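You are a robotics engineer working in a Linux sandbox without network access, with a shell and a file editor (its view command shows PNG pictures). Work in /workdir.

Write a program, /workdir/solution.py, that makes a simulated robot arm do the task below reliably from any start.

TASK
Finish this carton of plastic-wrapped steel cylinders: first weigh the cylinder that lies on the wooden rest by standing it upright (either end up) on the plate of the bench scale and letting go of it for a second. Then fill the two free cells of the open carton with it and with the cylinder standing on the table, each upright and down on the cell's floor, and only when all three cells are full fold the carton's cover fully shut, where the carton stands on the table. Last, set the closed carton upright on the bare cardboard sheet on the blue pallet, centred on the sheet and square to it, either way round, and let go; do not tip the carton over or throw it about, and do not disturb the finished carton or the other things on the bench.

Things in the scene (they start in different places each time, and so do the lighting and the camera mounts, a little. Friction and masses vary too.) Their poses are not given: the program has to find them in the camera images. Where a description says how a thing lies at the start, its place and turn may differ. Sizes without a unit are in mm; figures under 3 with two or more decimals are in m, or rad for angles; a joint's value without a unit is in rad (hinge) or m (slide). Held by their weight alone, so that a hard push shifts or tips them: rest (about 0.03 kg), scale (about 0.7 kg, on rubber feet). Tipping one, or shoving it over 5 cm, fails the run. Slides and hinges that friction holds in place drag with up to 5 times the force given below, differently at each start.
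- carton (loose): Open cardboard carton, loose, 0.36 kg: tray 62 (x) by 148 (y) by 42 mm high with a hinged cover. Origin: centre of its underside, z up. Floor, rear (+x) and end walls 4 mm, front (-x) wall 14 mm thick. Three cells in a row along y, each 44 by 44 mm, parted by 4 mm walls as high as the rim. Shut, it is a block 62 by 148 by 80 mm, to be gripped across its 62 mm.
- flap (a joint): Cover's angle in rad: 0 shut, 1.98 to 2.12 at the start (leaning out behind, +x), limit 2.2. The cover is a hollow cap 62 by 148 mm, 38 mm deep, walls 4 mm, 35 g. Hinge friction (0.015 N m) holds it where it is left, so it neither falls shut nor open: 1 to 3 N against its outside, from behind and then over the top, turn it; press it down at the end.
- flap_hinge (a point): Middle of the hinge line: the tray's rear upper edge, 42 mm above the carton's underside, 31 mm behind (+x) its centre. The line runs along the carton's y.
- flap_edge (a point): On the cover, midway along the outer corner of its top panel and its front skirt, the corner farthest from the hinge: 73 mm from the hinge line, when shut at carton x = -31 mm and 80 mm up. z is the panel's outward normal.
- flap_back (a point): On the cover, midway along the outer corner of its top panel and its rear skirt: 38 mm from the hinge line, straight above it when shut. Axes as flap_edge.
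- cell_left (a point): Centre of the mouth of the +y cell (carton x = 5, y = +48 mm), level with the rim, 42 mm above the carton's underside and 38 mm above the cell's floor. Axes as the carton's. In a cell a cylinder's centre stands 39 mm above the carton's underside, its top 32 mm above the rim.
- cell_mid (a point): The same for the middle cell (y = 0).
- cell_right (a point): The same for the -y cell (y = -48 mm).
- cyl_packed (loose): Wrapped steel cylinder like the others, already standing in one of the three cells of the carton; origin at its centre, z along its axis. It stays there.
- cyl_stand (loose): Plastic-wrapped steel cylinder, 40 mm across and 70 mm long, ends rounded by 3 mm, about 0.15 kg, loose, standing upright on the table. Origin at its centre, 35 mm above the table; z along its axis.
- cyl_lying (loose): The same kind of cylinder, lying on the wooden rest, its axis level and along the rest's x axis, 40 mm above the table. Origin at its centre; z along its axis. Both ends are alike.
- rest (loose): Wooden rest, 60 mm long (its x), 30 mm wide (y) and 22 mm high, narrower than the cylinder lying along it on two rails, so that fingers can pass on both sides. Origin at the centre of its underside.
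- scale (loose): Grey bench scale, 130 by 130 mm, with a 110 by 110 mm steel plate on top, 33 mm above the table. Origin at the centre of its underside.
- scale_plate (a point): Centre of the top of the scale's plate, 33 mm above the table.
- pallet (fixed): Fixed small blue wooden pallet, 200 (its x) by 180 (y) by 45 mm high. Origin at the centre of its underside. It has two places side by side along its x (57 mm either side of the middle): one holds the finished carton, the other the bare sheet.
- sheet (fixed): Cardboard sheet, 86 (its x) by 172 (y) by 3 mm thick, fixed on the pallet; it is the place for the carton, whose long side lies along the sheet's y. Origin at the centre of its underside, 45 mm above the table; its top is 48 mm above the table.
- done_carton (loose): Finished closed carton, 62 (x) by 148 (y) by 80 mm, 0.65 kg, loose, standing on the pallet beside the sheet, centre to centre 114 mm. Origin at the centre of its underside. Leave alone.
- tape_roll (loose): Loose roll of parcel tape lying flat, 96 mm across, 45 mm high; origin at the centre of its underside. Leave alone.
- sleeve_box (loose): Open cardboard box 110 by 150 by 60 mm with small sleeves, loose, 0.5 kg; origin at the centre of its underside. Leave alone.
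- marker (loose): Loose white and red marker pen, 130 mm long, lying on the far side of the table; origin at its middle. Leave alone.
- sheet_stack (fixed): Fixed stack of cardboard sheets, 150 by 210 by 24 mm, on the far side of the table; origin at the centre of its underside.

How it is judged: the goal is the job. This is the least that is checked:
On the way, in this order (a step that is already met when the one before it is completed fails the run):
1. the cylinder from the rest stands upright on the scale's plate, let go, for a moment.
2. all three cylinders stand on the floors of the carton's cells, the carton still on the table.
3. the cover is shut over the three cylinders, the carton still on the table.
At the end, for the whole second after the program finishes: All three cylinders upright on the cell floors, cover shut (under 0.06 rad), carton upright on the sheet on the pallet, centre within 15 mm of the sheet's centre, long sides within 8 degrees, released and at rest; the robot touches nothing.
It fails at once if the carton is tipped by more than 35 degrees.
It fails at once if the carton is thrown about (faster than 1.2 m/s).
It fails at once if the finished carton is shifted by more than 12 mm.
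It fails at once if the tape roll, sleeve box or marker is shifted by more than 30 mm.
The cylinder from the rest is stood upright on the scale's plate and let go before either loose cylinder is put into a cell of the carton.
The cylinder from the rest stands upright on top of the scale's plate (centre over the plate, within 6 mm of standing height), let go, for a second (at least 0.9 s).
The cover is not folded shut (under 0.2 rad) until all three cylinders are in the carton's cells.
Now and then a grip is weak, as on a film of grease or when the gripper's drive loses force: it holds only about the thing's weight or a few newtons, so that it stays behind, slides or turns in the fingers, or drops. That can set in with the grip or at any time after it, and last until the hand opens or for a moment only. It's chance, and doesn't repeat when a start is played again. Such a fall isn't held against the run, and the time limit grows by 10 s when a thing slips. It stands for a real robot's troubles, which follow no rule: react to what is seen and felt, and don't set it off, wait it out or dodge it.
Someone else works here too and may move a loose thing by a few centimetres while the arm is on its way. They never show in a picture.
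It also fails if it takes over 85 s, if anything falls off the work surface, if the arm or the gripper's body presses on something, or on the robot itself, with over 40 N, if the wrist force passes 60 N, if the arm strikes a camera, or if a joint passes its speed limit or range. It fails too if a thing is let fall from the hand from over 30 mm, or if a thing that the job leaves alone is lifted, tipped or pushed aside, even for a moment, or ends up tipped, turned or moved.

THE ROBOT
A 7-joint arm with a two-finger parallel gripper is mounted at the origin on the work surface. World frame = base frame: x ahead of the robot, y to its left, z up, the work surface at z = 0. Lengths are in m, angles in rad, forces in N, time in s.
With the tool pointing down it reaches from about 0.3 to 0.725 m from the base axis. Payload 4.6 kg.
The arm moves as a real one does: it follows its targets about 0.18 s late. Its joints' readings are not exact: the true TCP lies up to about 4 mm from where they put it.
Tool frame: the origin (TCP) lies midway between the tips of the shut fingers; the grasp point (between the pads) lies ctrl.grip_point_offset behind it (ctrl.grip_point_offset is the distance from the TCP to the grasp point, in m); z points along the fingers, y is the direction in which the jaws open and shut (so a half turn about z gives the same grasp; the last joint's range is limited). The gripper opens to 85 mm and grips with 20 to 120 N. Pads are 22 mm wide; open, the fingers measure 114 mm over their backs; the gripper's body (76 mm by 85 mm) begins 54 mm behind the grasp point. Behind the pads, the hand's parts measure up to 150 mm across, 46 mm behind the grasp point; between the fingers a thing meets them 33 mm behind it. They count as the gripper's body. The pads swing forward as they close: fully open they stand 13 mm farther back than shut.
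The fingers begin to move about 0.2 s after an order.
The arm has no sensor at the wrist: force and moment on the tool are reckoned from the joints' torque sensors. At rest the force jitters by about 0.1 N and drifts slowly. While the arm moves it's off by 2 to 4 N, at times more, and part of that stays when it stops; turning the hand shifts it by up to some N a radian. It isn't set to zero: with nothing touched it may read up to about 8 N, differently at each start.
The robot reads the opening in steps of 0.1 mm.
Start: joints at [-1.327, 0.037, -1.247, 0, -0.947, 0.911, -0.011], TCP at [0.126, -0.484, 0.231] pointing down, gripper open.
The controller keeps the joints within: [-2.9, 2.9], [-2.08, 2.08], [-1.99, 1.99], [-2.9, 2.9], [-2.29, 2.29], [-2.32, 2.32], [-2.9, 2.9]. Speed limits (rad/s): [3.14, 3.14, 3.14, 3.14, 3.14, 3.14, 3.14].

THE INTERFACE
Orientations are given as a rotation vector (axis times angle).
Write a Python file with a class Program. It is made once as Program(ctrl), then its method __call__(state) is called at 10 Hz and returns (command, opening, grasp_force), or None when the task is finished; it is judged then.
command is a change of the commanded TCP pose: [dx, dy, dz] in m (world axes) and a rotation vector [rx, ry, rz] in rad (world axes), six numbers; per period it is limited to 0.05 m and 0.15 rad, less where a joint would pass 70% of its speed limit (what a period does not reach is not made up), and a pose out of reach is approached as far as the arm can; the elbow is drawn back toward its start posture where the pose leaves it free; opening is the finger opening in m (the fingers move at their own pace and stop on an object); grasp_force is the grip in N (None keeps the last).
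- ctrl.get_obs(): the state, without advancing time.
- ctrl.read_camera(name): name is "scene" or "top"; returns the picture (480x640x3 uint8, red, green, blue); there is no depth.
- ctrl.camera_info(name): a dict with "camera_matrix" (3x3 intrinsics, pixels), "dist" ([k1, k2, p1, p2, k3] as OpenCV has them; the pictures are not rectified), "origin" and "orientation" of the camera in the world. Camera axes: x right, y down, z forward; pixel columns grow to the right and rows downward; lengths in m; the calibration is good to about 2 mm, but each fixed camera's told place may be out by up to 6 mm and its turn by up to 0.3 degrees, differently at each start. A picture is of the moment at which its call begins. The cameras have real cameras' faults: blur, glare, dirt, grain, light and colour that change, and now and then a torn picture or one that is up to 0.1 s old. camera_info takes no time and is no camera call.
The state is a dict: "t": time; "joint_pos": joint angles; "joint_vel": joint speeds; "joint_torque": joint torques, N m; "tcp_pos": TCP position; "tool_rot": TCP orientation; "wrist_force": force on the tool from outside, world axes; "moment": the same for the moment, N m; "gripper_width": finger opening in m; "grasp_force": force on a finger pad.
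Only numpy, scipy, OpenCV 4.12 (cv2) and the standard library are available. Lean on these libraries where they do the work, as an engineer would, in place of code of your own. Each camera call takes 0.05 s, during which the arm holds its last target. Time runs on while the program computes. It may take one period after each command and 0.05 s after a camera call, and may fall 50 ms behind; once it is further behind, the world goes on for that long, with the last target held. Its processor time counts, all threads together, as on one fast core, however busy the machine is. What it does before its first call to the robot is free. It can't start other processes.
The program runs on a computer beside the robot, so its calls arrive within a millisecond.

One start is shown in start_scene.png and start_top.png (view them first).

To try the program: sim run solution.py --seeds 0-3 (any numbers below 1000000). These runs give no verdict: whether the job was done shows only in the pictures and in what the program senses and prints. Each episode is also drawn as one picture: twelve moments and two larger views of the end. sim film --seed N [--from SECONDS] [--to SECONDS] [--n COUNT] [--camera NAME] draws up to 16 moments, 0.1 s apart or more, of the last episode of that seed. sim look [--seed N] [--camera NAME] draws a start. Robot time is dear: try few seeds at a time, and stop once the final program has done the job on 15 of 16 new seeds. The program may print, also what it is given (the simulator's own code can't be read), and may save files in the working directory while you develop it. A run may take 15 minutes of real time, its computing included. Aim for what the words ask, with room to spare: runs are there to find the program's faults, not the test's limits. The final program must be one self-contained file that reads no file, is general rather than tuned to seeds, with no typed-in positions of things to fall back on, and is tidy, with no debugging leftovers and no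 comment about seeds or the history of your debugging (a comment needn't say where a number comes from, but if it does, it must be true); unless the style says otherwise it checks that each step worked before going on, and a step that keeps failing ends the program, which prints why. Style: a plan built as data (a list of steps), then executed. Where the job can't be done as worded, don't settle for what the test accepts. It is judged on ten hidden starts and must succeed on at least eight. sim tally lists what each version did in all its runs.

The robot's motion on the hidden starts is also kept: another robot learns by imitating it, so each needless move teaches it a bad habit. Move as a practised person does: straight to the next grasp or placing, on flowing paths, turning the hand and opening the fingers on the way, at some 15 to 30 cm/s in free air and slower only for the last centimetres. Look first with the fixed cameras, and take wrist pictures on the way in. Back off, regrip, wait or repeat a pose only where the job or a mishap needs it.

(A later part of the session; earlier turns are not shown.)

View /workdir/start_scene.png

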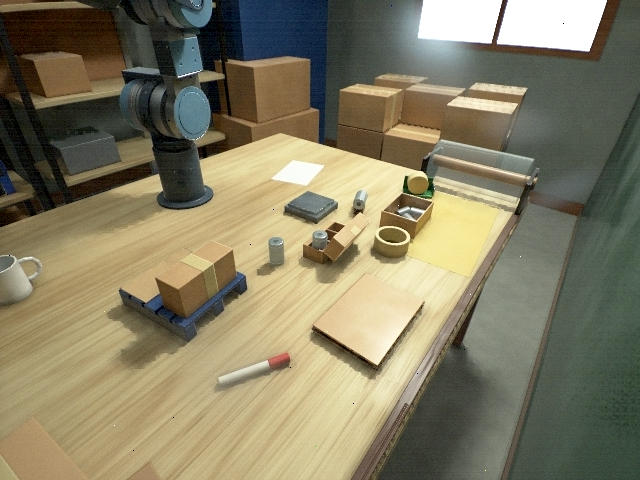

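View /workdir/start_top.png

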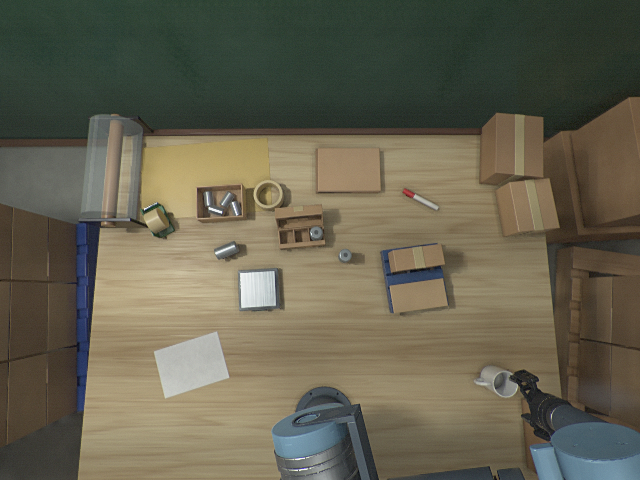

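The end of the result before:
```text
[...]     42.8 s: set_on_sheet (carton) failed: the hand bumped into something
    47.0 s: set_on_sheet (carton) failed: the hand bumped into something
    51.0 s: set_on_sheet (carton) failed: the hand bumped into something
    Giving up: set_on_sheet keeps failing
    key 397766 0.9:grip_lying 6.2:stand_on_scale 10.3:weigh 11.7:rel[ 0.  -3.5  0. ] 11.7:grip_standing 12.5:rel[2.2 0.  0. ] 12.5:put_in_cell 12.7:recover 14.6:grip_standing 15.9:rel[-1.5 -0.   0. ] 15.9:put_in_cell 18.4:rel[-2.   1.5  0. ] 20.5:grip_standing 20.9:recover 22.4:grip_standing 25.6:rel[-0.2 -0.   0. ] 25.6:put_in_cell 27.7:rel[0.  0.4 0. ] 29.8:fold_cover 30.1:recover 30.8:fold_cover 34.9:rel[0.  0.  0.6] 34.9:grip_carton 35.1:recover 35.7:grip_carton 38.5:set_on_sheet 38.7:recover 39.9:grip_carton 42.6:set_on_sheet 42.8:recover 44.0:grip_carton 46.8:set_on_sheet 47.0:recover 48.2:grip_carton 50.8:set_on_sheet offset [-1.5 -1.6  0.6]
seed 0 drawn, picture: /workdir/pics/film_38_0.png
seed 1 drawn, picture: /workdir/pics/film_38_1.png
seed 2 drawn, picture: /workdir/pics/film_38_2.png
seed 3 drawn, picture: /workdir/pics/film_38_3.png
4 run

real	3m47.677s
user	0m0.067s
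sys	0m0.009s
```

```bash
cd /workdir; python3 show.py 390813 s 13.5 17; python3 show.py 390813 s 22.5 35;echo;  python3 show.py 383685 s 29.4 31; python3 show.py 390813 p 12 37
```

View /workdir/pics/t.png

```text
13.54 put_in_ce [460.4 114.  170.9 -13.3   0. ] [ 54.9 -58.4   6. ] [ 1.6  2.8 -4.8] [ 5.1 -2. ] 38.1 50
13.64 put_in_ce [480.6  93.7 174.7 -13.3   0. ] [ 49.6 -53.6  -1.3] [ 1.1  1.5 -4.1] [ 3.3 -0.8] 38.1 50
13.74 put_in_ce [500.6  73.  176.5 -13.4   0. ] [ 38.6 -42.4 -10.1] [ 2.   1.3 -3.2] [ 2.8 -2.4] 38.1 50
13.84 put_in_ce [517.5  54.9 175.3 -13.4   0. ] [ 25.2 -28.  -18.3] [ 2.   1.3 -2.7] [ 3.1 -2.3] 38.1 50
13.94 put_in_ce [530.   41.3 170.8 -13.4   0. ] [ 13.  -14.6 -20. ] [ 0.6  1.9 -3.2] [4.4 0.2] 38.1 50
14.04 put_in_ce [537.3  33.  163.6 -13.4   0. ] [  5.7  -6.3 -14. ] [ 1.5  1.1 -3.1] [ 2.4 -2.1] 38.1 50
14.14 put_in_ce [540.8  29.1 157.5 -13.4   0. ] [ 2.2 -2.4 -7.9] [ 2.4  1.8 -3.2] [ 3.6 -3.3] 38.1 50
14.24 put_in_ce [542.   27.6 153.3 -13.4   0. ] [ 1.  -0.9 -3.7] [ 1.7  0.9 -2.4] [ 1.6 -2.6] 38.1 50
14.34 put_in_ce [540.8  28.2 151.4 -13.3   0. ] [ 0.6 -0.5 -5.2] [ 2.1  0.6 -2.8] [ 1.5 -3.2] 38.1 50
14.49 put_in_ce [540.8  27.8 149.7 -13.3   0. ] [  2.8  -0.9 -16.9] [ 2.6  0.6 -2.1] [ 1.1 -4.1] 38.1 50
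14.59 put_in_ce [541.1  27.5 147.3 -13.4   0.1] [  3.   -0.8 -26.1] [ 2.1  0.5 -2.5] [ 1.1 -3. ] 38.1 50
14.69 put_in_ce [542.5  27.1 139.9 -13.6   0. ] [  1.6  -0.4 -26. ] [ 2.6  0.7 -2.4] [ 1.5 -3.7] 38.1 50
14.79 put_in_ce [543.4  26.7 129.7 -13.8   0.1] [  0.8   0.  -18.8] [ 3.   0.  -2.7] [ 0.4 -4.7] 38.1 50
14.89 put_in_ce [543.6  26.6 120.9 -13.9   0.1] [  0.5   0.2 -12.8] [ 3.1  0.6 -2.5] [ 1.4 -5. ] 38.1 50
14.99 put_in_ce [543.8  26.5 115.1 -14.    0.1] [ 0.3  0.3 -9.8] [ 2.1  0.8 -1.9] [ 1.4 -3.4] 38.1 50
15.09 put_in_ce [544.1  26.5 111.2 -14.    0. ] [ 0.1  0.3 -8.7] [ 2.1  0.9 -1.4] [ 1.5 -3.8] 38.1 50
15.19 put_in_ce [544.2  26.5 108.  -14.    0. ] [-0.   0.3 -9.9] [ 3.1  0.7 -1.3] [ 0.9 -5.3] 38.1 50
15.29 put_in_ce [544.1  26.5 104.9 -14.    0. ] [  0.    0.2 -17.3] [ 2.8  0.8 -2. ] [ 1.7 -4. ] 38.1 50
15.39 put_in_ce [544.1  26.6 100.7 -14.    0. ] [  0.    0.1 -23.2] [ 1.6  1.4 -1.7] [ 3.2 -1.6] 38.1 50
15.49 put_in_ce [544.3  26.6  93.5 -14.    0. ] [ -0.1   0.1 -19.8] [ 1.4  0.9 -1.2] [ 1.9 -1.8] 38.1 50
15.59 put_in_ce [544.2  26.6  84.9 -14.    0. ] [ -0.1   0.1 -13.4] [ 2.9  1.1 -2.5] [ 2.7 -4.4] 38.1 50
15.69 put_in_ce [544.2  26.6  78.5 -14.    0. ] [-0.   0.1 -9.2] [ 3.7  1.9 -2.1] [ 3.8 -6.2] 38.1 50
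15.79 put_in_ce [544.2  26.6  74.5 -14.    0. ] [-0.   0.1 -6.7] [ 2.1  2.1 -3. ] [ 4.2 -2.6] 38.1 50
15.89 put_in_ce [544.2  26.6  71.7 -14.    0. ] [-0.   0.1 -5. ] [ 1.8  2.2 -2. ] [ 4.3 -2.5] 38.1 50
15.99 put_in_ce [544.5  26.8  71.2 -14.    0. ] [0. 0. 0.] [-12.7   4.2  48.5] [ 9.1 30. ] 38.2 55
16.09 put_in_ce [544.6  26.8  71.2 -14.   -0. ] [-0.1 -0.   0. ] [-15.6   4.4  51.5] [ 9.7 36.5] 38.2 56
16.19 put_in_ce [544.5  26.8  71.4 -14.    0. ] [ 0.  -0.  -0.1] [-9.6  3.1 28.1] [ 6.9 23.6] 38.1 53
16.29 put_in_ce [544.5  26.8  71.4 -14.    0. ] [ 0.1 -0.  -0.2] [-7.   2.7 18.3] [ 5.9 17. ] 38.1 52
16.39 grip_stan [545.3  26.8  70.9 -14.   -0. ] [-0.8 -0.   3.9] [ 1.7  0.6 -1.2] [ 1.4 -2.1] 51.0 0
16.54 grip_stan [544.7  26.7  71.3 -14.    0. ] [-0.2  0.  18.5] [ 3.5  1.1 -1.9] [ 2.4 -5.2] 52.0 0
16.64 grip_stan [544.   26.7  73.5 -14.    0. ] [ 0.4 -0.9 30.7] [ 1.9  1.6 -4.1] [ 3.6 -2.1] 52.0 0
16.74 grip_stan [544.5  26.7  82.3 -14.    0. ] [0. 0. 0.] [ 2.6  1.4 -4.4] [ 3.4 -2.6] 65.0 0
16.84 recover [545.   26.4  92.2 -14.   -0. ] [0. 0. 0.] [ 2.9  0.7 -1.1] [ 2.  -3.6] 78.7 0
16.94 recover [544.6  26.4  91.1 -14.    0. ] [0.4 0.  4.6] [ 2.5  0.  -3.2] [ 0.9 -3.5] 85.0 0
22.52 put_in_ce [532.  -21.9 152.9 -14.    0.1] [ 0.4  1.5 -3.7] [ 3.   1.1 -2.5] [ 1.8 -4.8] 38.1 50
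22.62 put_in_ce [533.  -21.  150.9 -14.    0.1] [ 0.1  0.8 -5.2] [ 2.4 -0.1 -2.6] [ 0.2 -3.6] 38.1 50
22.77 put_in_ce [533.3 -20.7 149.6 -14.    0.1] [ -0.4   0.1 -17.7] [ 2.8  0.5 -1.9] [ 1.1 -4.5] 38.1 50
22.87 put_in_ce [533.4 -20.6 146.8 -14.    0.1] [ -0.6   0.  -26.8] [ 2.7  1.4 -1.4] [ 2.4 -3.8] 38.1 50
22.97 put_in_ce [533.3 -20.6 138.9 -14.1   0.1] [ -0.6   0.1 -25.8] [ 2.7 -1.1 -1.3] [-1.7 -4.8] 38.1 50
23.07 put_in_ce [532.9 -20.6 128.5 -14.2   0.1] [ -0.2   0.  -18.4] [ 3.2  0.4 -2.2] [ 1.  -5.5] 38.1 50
23.17 put_in_ce [532.7 -20.6 119.8 -14.2   0.1] [  0.1   0.  -12.6] [ 2.7  1.5 -3.5] [ 2.9 -4. ] 38.1 50
23.27 put_in_ce [532.7 -20.6 114.2 -14.2   0.1] [ 0.1  0.  -9.7] [ 2.1  0.7 -3.2] [ 1.6 -2.8] 38.1 50
23.37 put_in_ce [532.8 -20.6 110.3 -14.2   0.1] [-0.   0.  -8.7] [ 2.4  0.7 -2. ] [ 1.3 -3.7] 38.1 50
23.47 put_in_ce [532.8 -20.6 107.1 -14.2   0.1] [ -0.1   0.  -10.2] [ 2.5  0.9 -1.7] [ 1.9 -4.2] 38.1 50
23.57 put_in_ce [532.9 -20.6 104.  -14.2   0.1] [ -0.1   0.  -17.9] [ 3.1 -0.5 -2.6] [-0.4 -4.4] 38.1 50
23.67 put_in_ce [532.9 -20.6  99.7 -14.2   0.1] [ -0.2   0.  -23.2] [ 2.3  0.4 -1.3] [ 0.8 -4.1] 38.1 50
23.77 put_in_ce [533.  -20.6  92.3 -14.2   0.1] [ -0.2   0.  -19.3] [ 2.5  0.5 -2.3] [ 1.1 -3.7] 38.1 50
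23.87 put_in_ce [532.8 -20.6  83.8 -14.2   0.1] [ -0.1   0.1 -13. ] [ 1.9  0.3 -2.1] [ 0.4 -3.2] 38.1 50
23.97 put_in_ce [532.6 -20.7  77.6 -14.2   0.1] [ 0.1  0.1 -9. ] [ 1.5  0.5 -3.8] [ 1.5 -1.6] 38.1 50
24.07 put_in_ce [532.7 -20.7  73.7 -14.2   0.1] [ 0.1  0.2 -6.5] [ 3.4  0.1 -3.2] [ 0.5 -5.3] 38.1 50
24.17 put_in_ce [532.8 -20.8  71.1 -14.2   0.1] [0. 0. 0.] [ 0.6  0.2 24.7] [ 0.9 -0.4] 38.1 53
24.27 put_in_ce [533.  -20.8  71.  -14.2   0.1] [-0.2  0.   0.1] [-6.3  1.2 31.9] [ 3.9 16.5] 38.1 54
24.37 put_in_ce [533.  -20.8  71.  -14.2   0.1] [-0.2 -0.   0. ] [-6.1  1.2 29.8] [ 3.7 16.2] 38.1 53
24.47 put_in_ce [532.9 -20.8  71.1 -14.2   0.1] [-0.1  0.  -0. ] [-3.3  0.5 22.3] [2.1 9.3] 38.1 53
24.57 fold_cove [533.2 -20.8  71.  -14.2   0.1] [-0.4  0.1  3.6] [ 2.6  1.3 -0.4] [ 2.3 -4.1] 51.0 0
24.72 fold_cove [532.9 -20.9  71.  -14.2   0.1] [-0.1  0.2 18.6] [ 1.9  1.  -0.9] [ 2.  -2.8] 52.0 0
24.82 fold_cove [532.7 -20.9  73.2 -14.2   0.1] [0. 0. 0.] [ 3.   0.5 -3.8] [ 1.8 -4. ] 52.0 0
24.92 recover [533.  -21.   79.8 -14.2   0.1] [0. 0. 0.] [ 2.6  0.4 -2.5] [ 1.7 -3. ] 52.0 0
25.02 recover [532.9 -21.2  79.6 -14.2   0.1] [0.1 0.1 3.7] [ 3.5  0.1 -3.5] [ 1.  -4.8] 52.0 0
25.12 recover [532.8 -21.2  79.3 -14.2   0.1] [ 0.2  0.2 14.5] [ 3.   0.3 -3.4] [ 1.7 -3.9] 52.0 0
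25.22 recover [533.  -21.2  81.4 -14.2   0.1] [ 0.   0.2 29.2] [ 2.3  0.7 -3.8] [ 2.4 -2.3] 65.0 0
25.32 recover [533.  -21.2  88.7 -14.2   0.1] [ 0.   0.2 35. ] [ 2.4  1.2 -4. ] [ 3.2 -2.7] 77.5 0
25.42 recover [533.1 -21.3 100.9 -14.2   0.1] [-0.1  0.2 28.4] [ 3.1  1.  -3.4] [ 2.5 -3.9] 77.9 0
25.52 recover [533.5 -21.3 113.7 -14.2   0.1] [-0.5  0.3 16.3] [ 2.3  0.5 -3.5] [ 1.8 -2.3] 78.1 0
25.62 fold_cove [533.5 -21.3 122.7 -14.2   0.1] [ 2.9 -0.6  6.7] [ 2.9  0.8 -2.9] [ 2.3 -3.4] 78.1 0
26.24 fold_cove [533.2 -21.3 130.4 -14.2   0. ] [17.7 -4.1 -2.5] [ 2.4  0.3 -3.4] [ 1.3 -2.8] 78.1 0
26.39 fold_cove [536.2 -22.1 130.1 -14.2   0. ] [40.7 -9.7 -1.3] [ 0.4  0.7 -2.5] [ 1.7 -0.2] 72.4 0
26.49 fold_cove [545.3 -24.1 129.6 -14.2   0. ] [ 56.2 -13.6   3.8] [ 0.   1.2 -1.8] [ 2.2 -0.2] 58.1 0
26.59 fold_cove [562.8 -28.3 130.1 -14.2   0. ] [ 57.4 -14.1   6.1] [ 0.2  0.7 -2.5] [ 1.7 -0. ] 43.0 0
26.69 fold_cove [584.4 -33.5 132.4 -14.2   0. ] [ 48.  -11.8   0.3] [ 1.1  1.4 -3. ] [ 2.9 -0.5] 27.3 0
26.84 fold_cove [610.7 -40.1 135.1 -14.1   0. ] [ 29.7  -7.2 -15.3] [ 0.9  0.5 -2.2] [ 1.6 -0.5] 4.8 0
26.94 fold_cove [623.  -43.1 133.5 -14.1   0. ] [ 18.5  -4.4 -31.7] [ 1.7  1.5 -1.1] [ 3.  -2.2] 0.0 0
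27.09 fold_cove [635.4 -46.3 123.3 -14.1   0. ] [  6.   -1.3 -40.8] [ 3.   0.7 -1.1] [ 1.8 -3.8] 0.0 0
27.19 fold_cove [639.3 -47.1 111.9 -14.1   0. ] [  2.2  -0.4 -35.8] [1.2 0.5 0. ] [ 1.3 -1.6] 0.0 0
27.29 fold_cove [640.9 -47.5  96.7 -14.1   0. ] [  0.6  -0.1 -21.8] [ 2.7  0.1 -2.1] [ 0.7 -3.7] 0.0 0
27.39 fold_cove [640.9 -47.6  85.  -14.1   0. ] [ -2.9   0.9 -10.1] [ 2.7  1.7 -1.6] [ 3.1 -4.5] 0.0 0
27.49 fold_cove [640.9 -47.6  79.2 -14.1   0. ] [-10.1   2.7  -4.3] [ 3.   1.1 -0.9] [ 2.  -4.5] 0.0 0
27.59 fold_cove [639.5 -47.5  76.4 -14.1   0. ] [-12.4   3.5   3.3] [ 3.2  1.2 -0.8] [ 2.2 -4.9] 0.0 0
27.69 fold_cove [635.  -46.7  75.9 -14.1   0. ] [-14.7   4.4  13.9] [ 3.8  0.3 -2.7] [ 1.1 -5.4] 0.0 0
27.79 fold_cove [630.6 -45.4  78.7 -14.1   0. ] [-19.    5.3  20.5] [ 6.5 -0.9 -2.1] [-1.1 -9.8] -0.0 2
27.89 fold_cove [625.2 -43.9  85.5 -14.1   0. ] [-23.2   6.2  22. ] [ 7.3 -0.4 -2.1] [  0.5 -10.7] -0.0 2
27.99 fold_cove [617.8 -41.9  93.8 -14.1   0. ] [-26.1   6.8  21.1] [ 7.3 -0.9 -0.9] [ -0.7 -11. ] -0.0 2
28.09 fold_cove [609.  -39.7 102.1 -14.1   0. ] [-29.    7.5  17.6] [ 6.3 -1.1 -2.1] [-1.1 -9.2] -0.0 1
28.19 fold_cove [598.8 -37.1 109.5 -14.1   0. ] [-31.2   8.   12.5] [ 5.  -0.5 -3.8] [ 0.2 -7.3] -0.0 0
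28.29 fold_cove [588.1 -34.3 115.7 -14.1   0. ] [-33.1   8.5   5.8] [ 5.2  1.1 -3. ] [ 2.5 -7.7] -0.0 0
28.39 fold_cove [576.5 -31.4 119.7 -14.1   0. ] [-33.7   8.6  -1.4] [ 5.4  0.5 -2.9] [ 1.6 -8.2] -0.0 0
28.49 fold_cove [564.4 -28.4 121.2 -14.1   0. ] [-32.9   8.4  -8.6] [ 5.5 -0.2 -2.1] [ 0.5 -8.7] -0.0 0
28.59 fold_cove [552.3 -25.3 120.2 -14.1   0. ] [-29.4   7.5 -14.2] [4.1 0.5 2.7] [ 1.1 -6.2] -0.0 2
28.69 fold_cove [540.7 -22.4 116.7 -14.1   0. ] [-21.1   5.4 -14. ] [2.9 0.3 3.6] [ 1.  -3.4] 0.0 2
28.79 fold_cove [530.6 -19.9 111.5 -14.1   0. ] [-12.4   3.3 -10.4] [0.6 0.4 3.5] [1.2 0.3] 0.0 2
28.89 fold_cove [523.9 -18.3 106.9 -14.1   0. ] [-7.1  2.  -7.5] [ 1.2 -1.1  2.8] [-1.7 -0.8] 0.0 2
28.99 fold_cove [520.4 -17.4 103.7 -14.1   0. ] [-4.3  1.3 -6.2] [ 1.3 -0.   1.8] [ 0.4 -0.5] 0.0 2
29.09 fold_cove [518.2 -16.9 101.3 -14.1   0. ] [-2.1  0.8 -6. ] [ 1.1 -0.6  1.8] [-0.9 -1.4] 0.0 1
29.19 fold_cove [516.8 -16.5  99.2 -14.1   0. ] [-0.7  0.4 -6.1] [-0.8  0.8  3.5] [2.  2.6] 0.0 2
29.29 fold_cove [516.6 -16.4  98.1 -14.1   0. ] [0. 0. 0.] [-3.5 -0.6 29.8] [-0.8  8.6] 0.0 16
29.39 grip_cart [516.7 -16.4  98.7 -14.1   0. ] [-0.1 -0.   3.7] [-8.4 -0.3 40.6] [-0.6 17.9] 0.0 21
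29.49 grip_cart [516.7 -16.4  99.  -14.1   0. ] [0. 0. 0.] [-5.9 -0.9 23.8] [-1.6 13. ] 0.0 13
29.59 recover [516.7 -16.4  99.5 -14.1   0. ] [0. 0. 0.] [ 2.3  0.8 -1.9] [ 1.8 -2.9] 0.0 0
29.69 recover [516.7 -16.4  99.7 -14.1   0. ] [ 0.  -0.   3.3] [3.3 0.6 0.8] [ 1.8 -4.4] 13.3 2
29.79 recover [516.4 -16.4  99.7 -14.1   0. ] [ 0.4 -0.  13.8] [ 3.   1.7 -2.1] [ 3.3 -4.4] 28.3 0
29.89 recover [516.7 -16.4 101.7 -14.1   0. ] [ 0.1 -0.  23.4] [ 2.   1.7 -3.8] [ 3.9 -1.9] 43.2 0
29.99 recover [516.9 -16.4 108.2 -14.1   0. ] [-0.1  0.  21.3] [ 3.   0.9 -4.3] [ 2.4 -3.4] 58.1 0
30.09 recover [517.  -16.4 117.4 -14.1   0. ] [-0.3  0.  12.6] [ 2.4  0.7 -3.6] [ 2.4 -2.4] 72.4 0
30.19 grip_cart [517.2 -16.4 124.5 -14.1   0. ] [ 1.  -0.4  2.4] [ 2.7  0.6 -3.8] [ 2.2 -2.9] 84.5 0
30.80 grip_cart [516.7 -16.4 130.1 -14.1   0. ] [  8.1  -2.4 -13.9] [ 3.6  0.5 -3.3] [ 1.7 -4.7] 85.0 0
30.90 grip_cart [517.1 -16.6 128.2 -14.    0.1] [  8.8  -2.5 -18. ] [ 2.1  0.9 -1.4] [ 1.9 -3.4] 85.0 0
31.00 grip_cart [521.1 -17.7 122.2 -13.7   0. ] [  4.9  -1.4 -13.2] [ 3.   0.5 -1.1] [ 1.2 -4.8] 85.0 0
31.10 grip_cart [524.3 -18.6 116.4 -13.4   0. ] [  1.7  -0.6 -10.9] [ 2.   1.4 -0.2] [ 2.6 -3. ] 85.0 0
31.25 grip_cart [525.6 -19.1 111.1 -13.3   0. ] [  0.4  -0.  -16.8] [ 3.3  1.  -1.3] [ 2. -5.] 85.0 0
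31.35 grip_cart [526.1 -19.2 107.6 -13.2   0. ] [ -0.1   0.1 -21.3] [2.4 0.5 0.2] [ 0.9 -4.1] 85.0 0
31.45 grip_cart [526.2 -19.3 100.6 -13.2   0. ] [ -0.2   0.1 -22.3] [ 2.2  0.4 -0.6] [ 1.1 -3.4] 85.0 0
31.60 grip_cart [525.9 -19.3  90.  -13.2   0. ] [  0.1   0.1 -22.1] [ 2.5  0.7 -0.8] [ 1.6 -3.9] 85.0 0
31.70 grip_cart [526.1 -19.3  83.3 -13.2   0. ] [ -0.1   0.2 -23.4] [ 3.2  0.9 -0.2] [ 1.6 -5.1] 85.0 0
31.80 grip_cart [526.2 -19.3  74.9 -13.2   0. ] [ -0.2   0.2 -22.7] [ 2.6 -0.1 -0.1] [-0.  -4.3] 85.0 0
31.90 grip_cart [526.1 -19.3  66.3 -13.2   0. ] [ -0.1   0.2 -17.3] [ 3.5  0.1 -0.3] [ 0.2 -6.1] 85.0 0
32.00 grip_cart [526.  -19.3  58.6 -13.2   0. ] [-0.   0.2 -9.6] [ 2.7  1.6 -1. ] [ 2.9 -4.2] 85.0 0
32.10 grip_cart [525.9 -19.3  53.3 -13.2   0. ] [ 0.1  0.2 -4.3] [ 2.9  0.8 -1.4] [ 1.6 -4.6] 85.0 0
32.20 grip_cart [526.  -19.3  50.9 -13.2   0. ] [ 0.   0.2 -1.9] [ 2.3  0.8 -1. ] [ 1.6 -3.4] 85.0 0
32.30 grip_cart [526.1 -19.3  49.9 -13.2   0. ] [-0.1  0.2 -0.9] [ 2.8  1.  -0.5] [ 2.1 -4.4] 85.0 0
32.40 grip_cart [526.1 -19.3  49.6 -13.2   0. ] [-0.1  0.2 -0.6] [ 2.5  1.6 -0.5] [ 2.6 -4.1] 85.0 0
32.50 grip_cart [526.1 -19.3  49.4 -13.2   0. ] [-0.1  0.2 -0.4] [ 2.2  1.3 -1. ] [ 2.3 -3.4] 72.8 0
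32.60 grip_cart [526.  -19.3  49.5 -13.2   0. ] [-0.   0.2 -0.5] [-8.5  0.4 23.9] [ 0.6 14.2] 60.9 102
32.70 set_on_sh [526.3 -19.3  49.6 -13.2   0. ] [-0.3  0.2  3. ] [ 1.3  0.2 17.9] [-0.3 -2.9] 60.8 108
32.80 set_on_sh [526.5 -19.3  49.6 -13.2   0. ] [-0.5  0.2 13.4] [ 2.1  0.9 10.7] [ 2.5 -2.9] 60.8 109
32.90 set_on_sh [526.1 -19.3  50.6 -13.2   0. ] [-0.1  0.2 28.9] [ 2.3  1.  -7.7] [ 3.1 -2.3] 60.8 117
33.00 set_on_sh [525.1 -19.3  57.1 -13.2   0.1] [ 0.9 -0.2 34.7] [  3.3   0.5 -11. ] [ 2.1 -3.2] 60.8 122
33.10 set_on_sh [525.7 -19.3  69.2 -13.2   0. ] [ 0.2 -6.2 32. ] [  1.2   2.3 -12.4] [2.  0.5] 60.8 119
33.20 set_on_sh [526.1 -20.   82.1 -13.2   0. ] [ -0.3 -20.6  28.1] [  3.1   2.7 -11.7] [ 7.2 -1.6] 60.7 131
33.30 set_on_sh [526.4 -23.9  93.3 -13.1   0. ] [ -0.7 -39.9  24.6] [ 4.5  2.7 -7.3] [ 1.7 -9.3] 60.7 130
33.40 set_on_sh [526.3 -34.  103.1 -12.8   0. ] [ -0.9 -56.4  20.6] [  3.2   4.7 -10.3] [ 9. -3.] 60.7 133
33.50 set_on_sh [526.3 -51.1 111.6 -12.2   0. ] [ -1.1 -65.9  16.2] [  3.3   6.3 -14.4] [20.8 -2.5] 60.7 130
33.60 set_on_sh [526.4 -73.3 119.2 -11.2   0. ] [ -1.5 -69.9  11.9] [ 3.1  0.  -9.4] [-1.5 -3.7] 60.7 134
33.70 set_on_sh [525.7 -98.  124.6  -9.7   0. ] [ -1.  -71.3   9. ] [ 3.4  3.5 -8.7] [ 1.6 -3.9] 60.7 131
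33.80 set_on_sh [ 525.5 -123.7  128.8   -7.9    0. ] [ -1.  -71.5   6.9] [  3.6   0.  -11.6] [-0.8 -3.3] 60.7 131
33.90 set_on_sh [ 525.3 -149.7  132.    -5.8    0. ] [ -1.  -71.6   5.3] [ 2.4  3.3 -7.9] [ 5.2 -2.7] 60.7 135
34.00 set_on_sh [ 524.9 -175.6  134.6   -3.6    0. ] [0. 0. 0.] [ -1.5 -12.1 -10.1] [-12.3   0.9] 60.7 140
34.10 recover [ 524.7 -196.1  136.1   -2.     0.1] [0. 0. 0.] [  2.8  -6.2 -11. ] [-6.6 -2.3] 60.7 128
34.20 recover [ 525.  -193.1  136.6   -2.5    0.1] [-0.3 -3.  -3.8] [  2.9   1.5 -10.8] [ 2.4 -1.3] 60.7 133
34.30 recover [ 524.5 -192.2  136.4   -2.2    0.1] [ 0.1 -3.9 -9.6] [ 2.3  2.5 -9.8] [ 4.8 -1.2] 60.7 130
34.40 recover [ 524.5 -193.9  134.8   -2.1    0.1] [  0.1  -2.2 -13.9] [ 2.2  1.  -9.6] [ 1.9 -0.7] 60.7 129
34.50 recover [ 524.9 -195.1  130.7   -2.     0.1] [ -0.3  -1.  -15.9] [ 2.2  1.2 -7.8] [ 1.8 -1.7] 60.7 129
34.60 recover [ 524.7 -195.6  125.2   -2.     0.1] [ -0.1  -0.5 -16.4] [ 2.4  1.7 -8.8] [ 3.  -1.7] 60.7 129
34.70 recover [ 524.7 -195.9  119.3   -1.9    0.1] [ -0.   -0.3 -16.5] [ 1.4  1.  -8.7] [ 1.6 -0. ] 60.7 129
34.80 recover [ 524.7 -196.   113.4   -1.9    0.1] [ -0.   -0.1 -16.6] [ 2.   0.7 -8.2] [ 0.8 -1.4] 60.7 129
34.90 recover [ 524.7 -196.1  107.4   -2.     0.1] [ -0.1  -0.  -16.6] [ 1.5  1.  -8.7] [ 1.6 -0.5] 60.7 129
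35.00 recover [ 524.7 -196.1  101.4   -2.     0.1] [ -0.1   0.  -16.6] [ 1.9  1.8 -9.1] [ 3.2 -0.9] 60.7 129

29.42 grip_cart [471.8  28.1  83.3  -5.5   0. ] [ -0.1   0.2 -23.4] [-0.5 -1.4  0.6] [0.6 0. ] 85.0 0
29.52 grip_cart [471.9  28.1  74.9  -5.5   0. ] [ -0.2   0.2 -22.7] [-1.  -0.9 -1. ] [ 0.2 -1.1] 85.0 0
29.62 grip_cart [471.8  28.1  66.4  -5.5   0. ] [ -0.1   0.2 -17.4] [-0.5 -0.8 -0.9] [ 0.2 -0.8] 85.0 0
29.72 grip_cart [471.7  28.1  58.6  -5.5   0. ] [-0.   0.2 -9.6] [-0.8 -0.6 -0.8] [ 0.2 -0.7] 85.0 0
29.82 grip_cart [471.6  28.1  53.3  -5.5   0. ] [ 0.1  0.2 -4.3] [-0.6 -0.9 -0.8] [ 0.4 -0.5] 85.0 0
29.92 grip_cart [471.7  28.1  50.9  -5.5   0. ] [ 0.   0.2 -1.9] [-0.8 -1.  -1.3] [ 0.3 -1.1] 85.0 0
30.02 grip_cart [471.7  28.1  50.   -5.5   0. ] [-0.   0.2 -1. ] [-1.1 -1.6 -0.2] [ 0.7 -0.6] 85.0 0
30.12 grip_cart [471.8  28.1  49.6  -5.5   0. ] [-0.1  0.2 -0.6] [-0.2 -1.2 -0.4] [ 0.5 -0.2] 85.0 0
30.22 grip_cart [471.8  28.1  49.4  -5.5   0. ] [-0.1  0.2 -0.4] [-0.2 -0.8 -0.4] [ 0.2 -0.4] 72.8 0
30.32 grip_cart [471.8  28.1  49.6  -5.5   0. ] [-0.1  0.2 -0.6] [-12.8  -1.2  28.9] [-0.6 19.1] 60.9 101
30.42 set_on_sh [471.8  28.1  49.6  -5.5   0. ] [-0.1  0.2  2.9] [-10.2  -0.8  27. ] [ 0.1 13.1] 60.9 101
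30.52 set_on_sh [471.7  28.1  49.7  -5.5   0. ] [0. 0. 0.] [-7.5 -0.8 16.6] [0.3 9. ] 60.9 103
30.62 recover [471.7  28.1  49.9  -5.5   0. ] [0. 0. 0.] [-1.3 -0.7 -2. ] [ 1.1 -0.9] 60.8 108
30.72 recover [471.7  28.1  49.9  -5.5   0. ] [ 0.  0. -0.] [ 0.1  0.1 -2.5] [ 2.6 -3.3] 60.8 108
30.82 recover [471.7  28.1  49.9  -5.5   0. ] [ 0.  0. -0.] [ 1.4  1.  -1.8] [ 4.  -4.6] 60.8 108
30.92 recover [471.6  27.9  49.9  -5.5   0.1] [ 0.1  0.1 -0. ] [ 0.8  0.6 -3. ] [ 4.2 -3.7] 60.8 108
```

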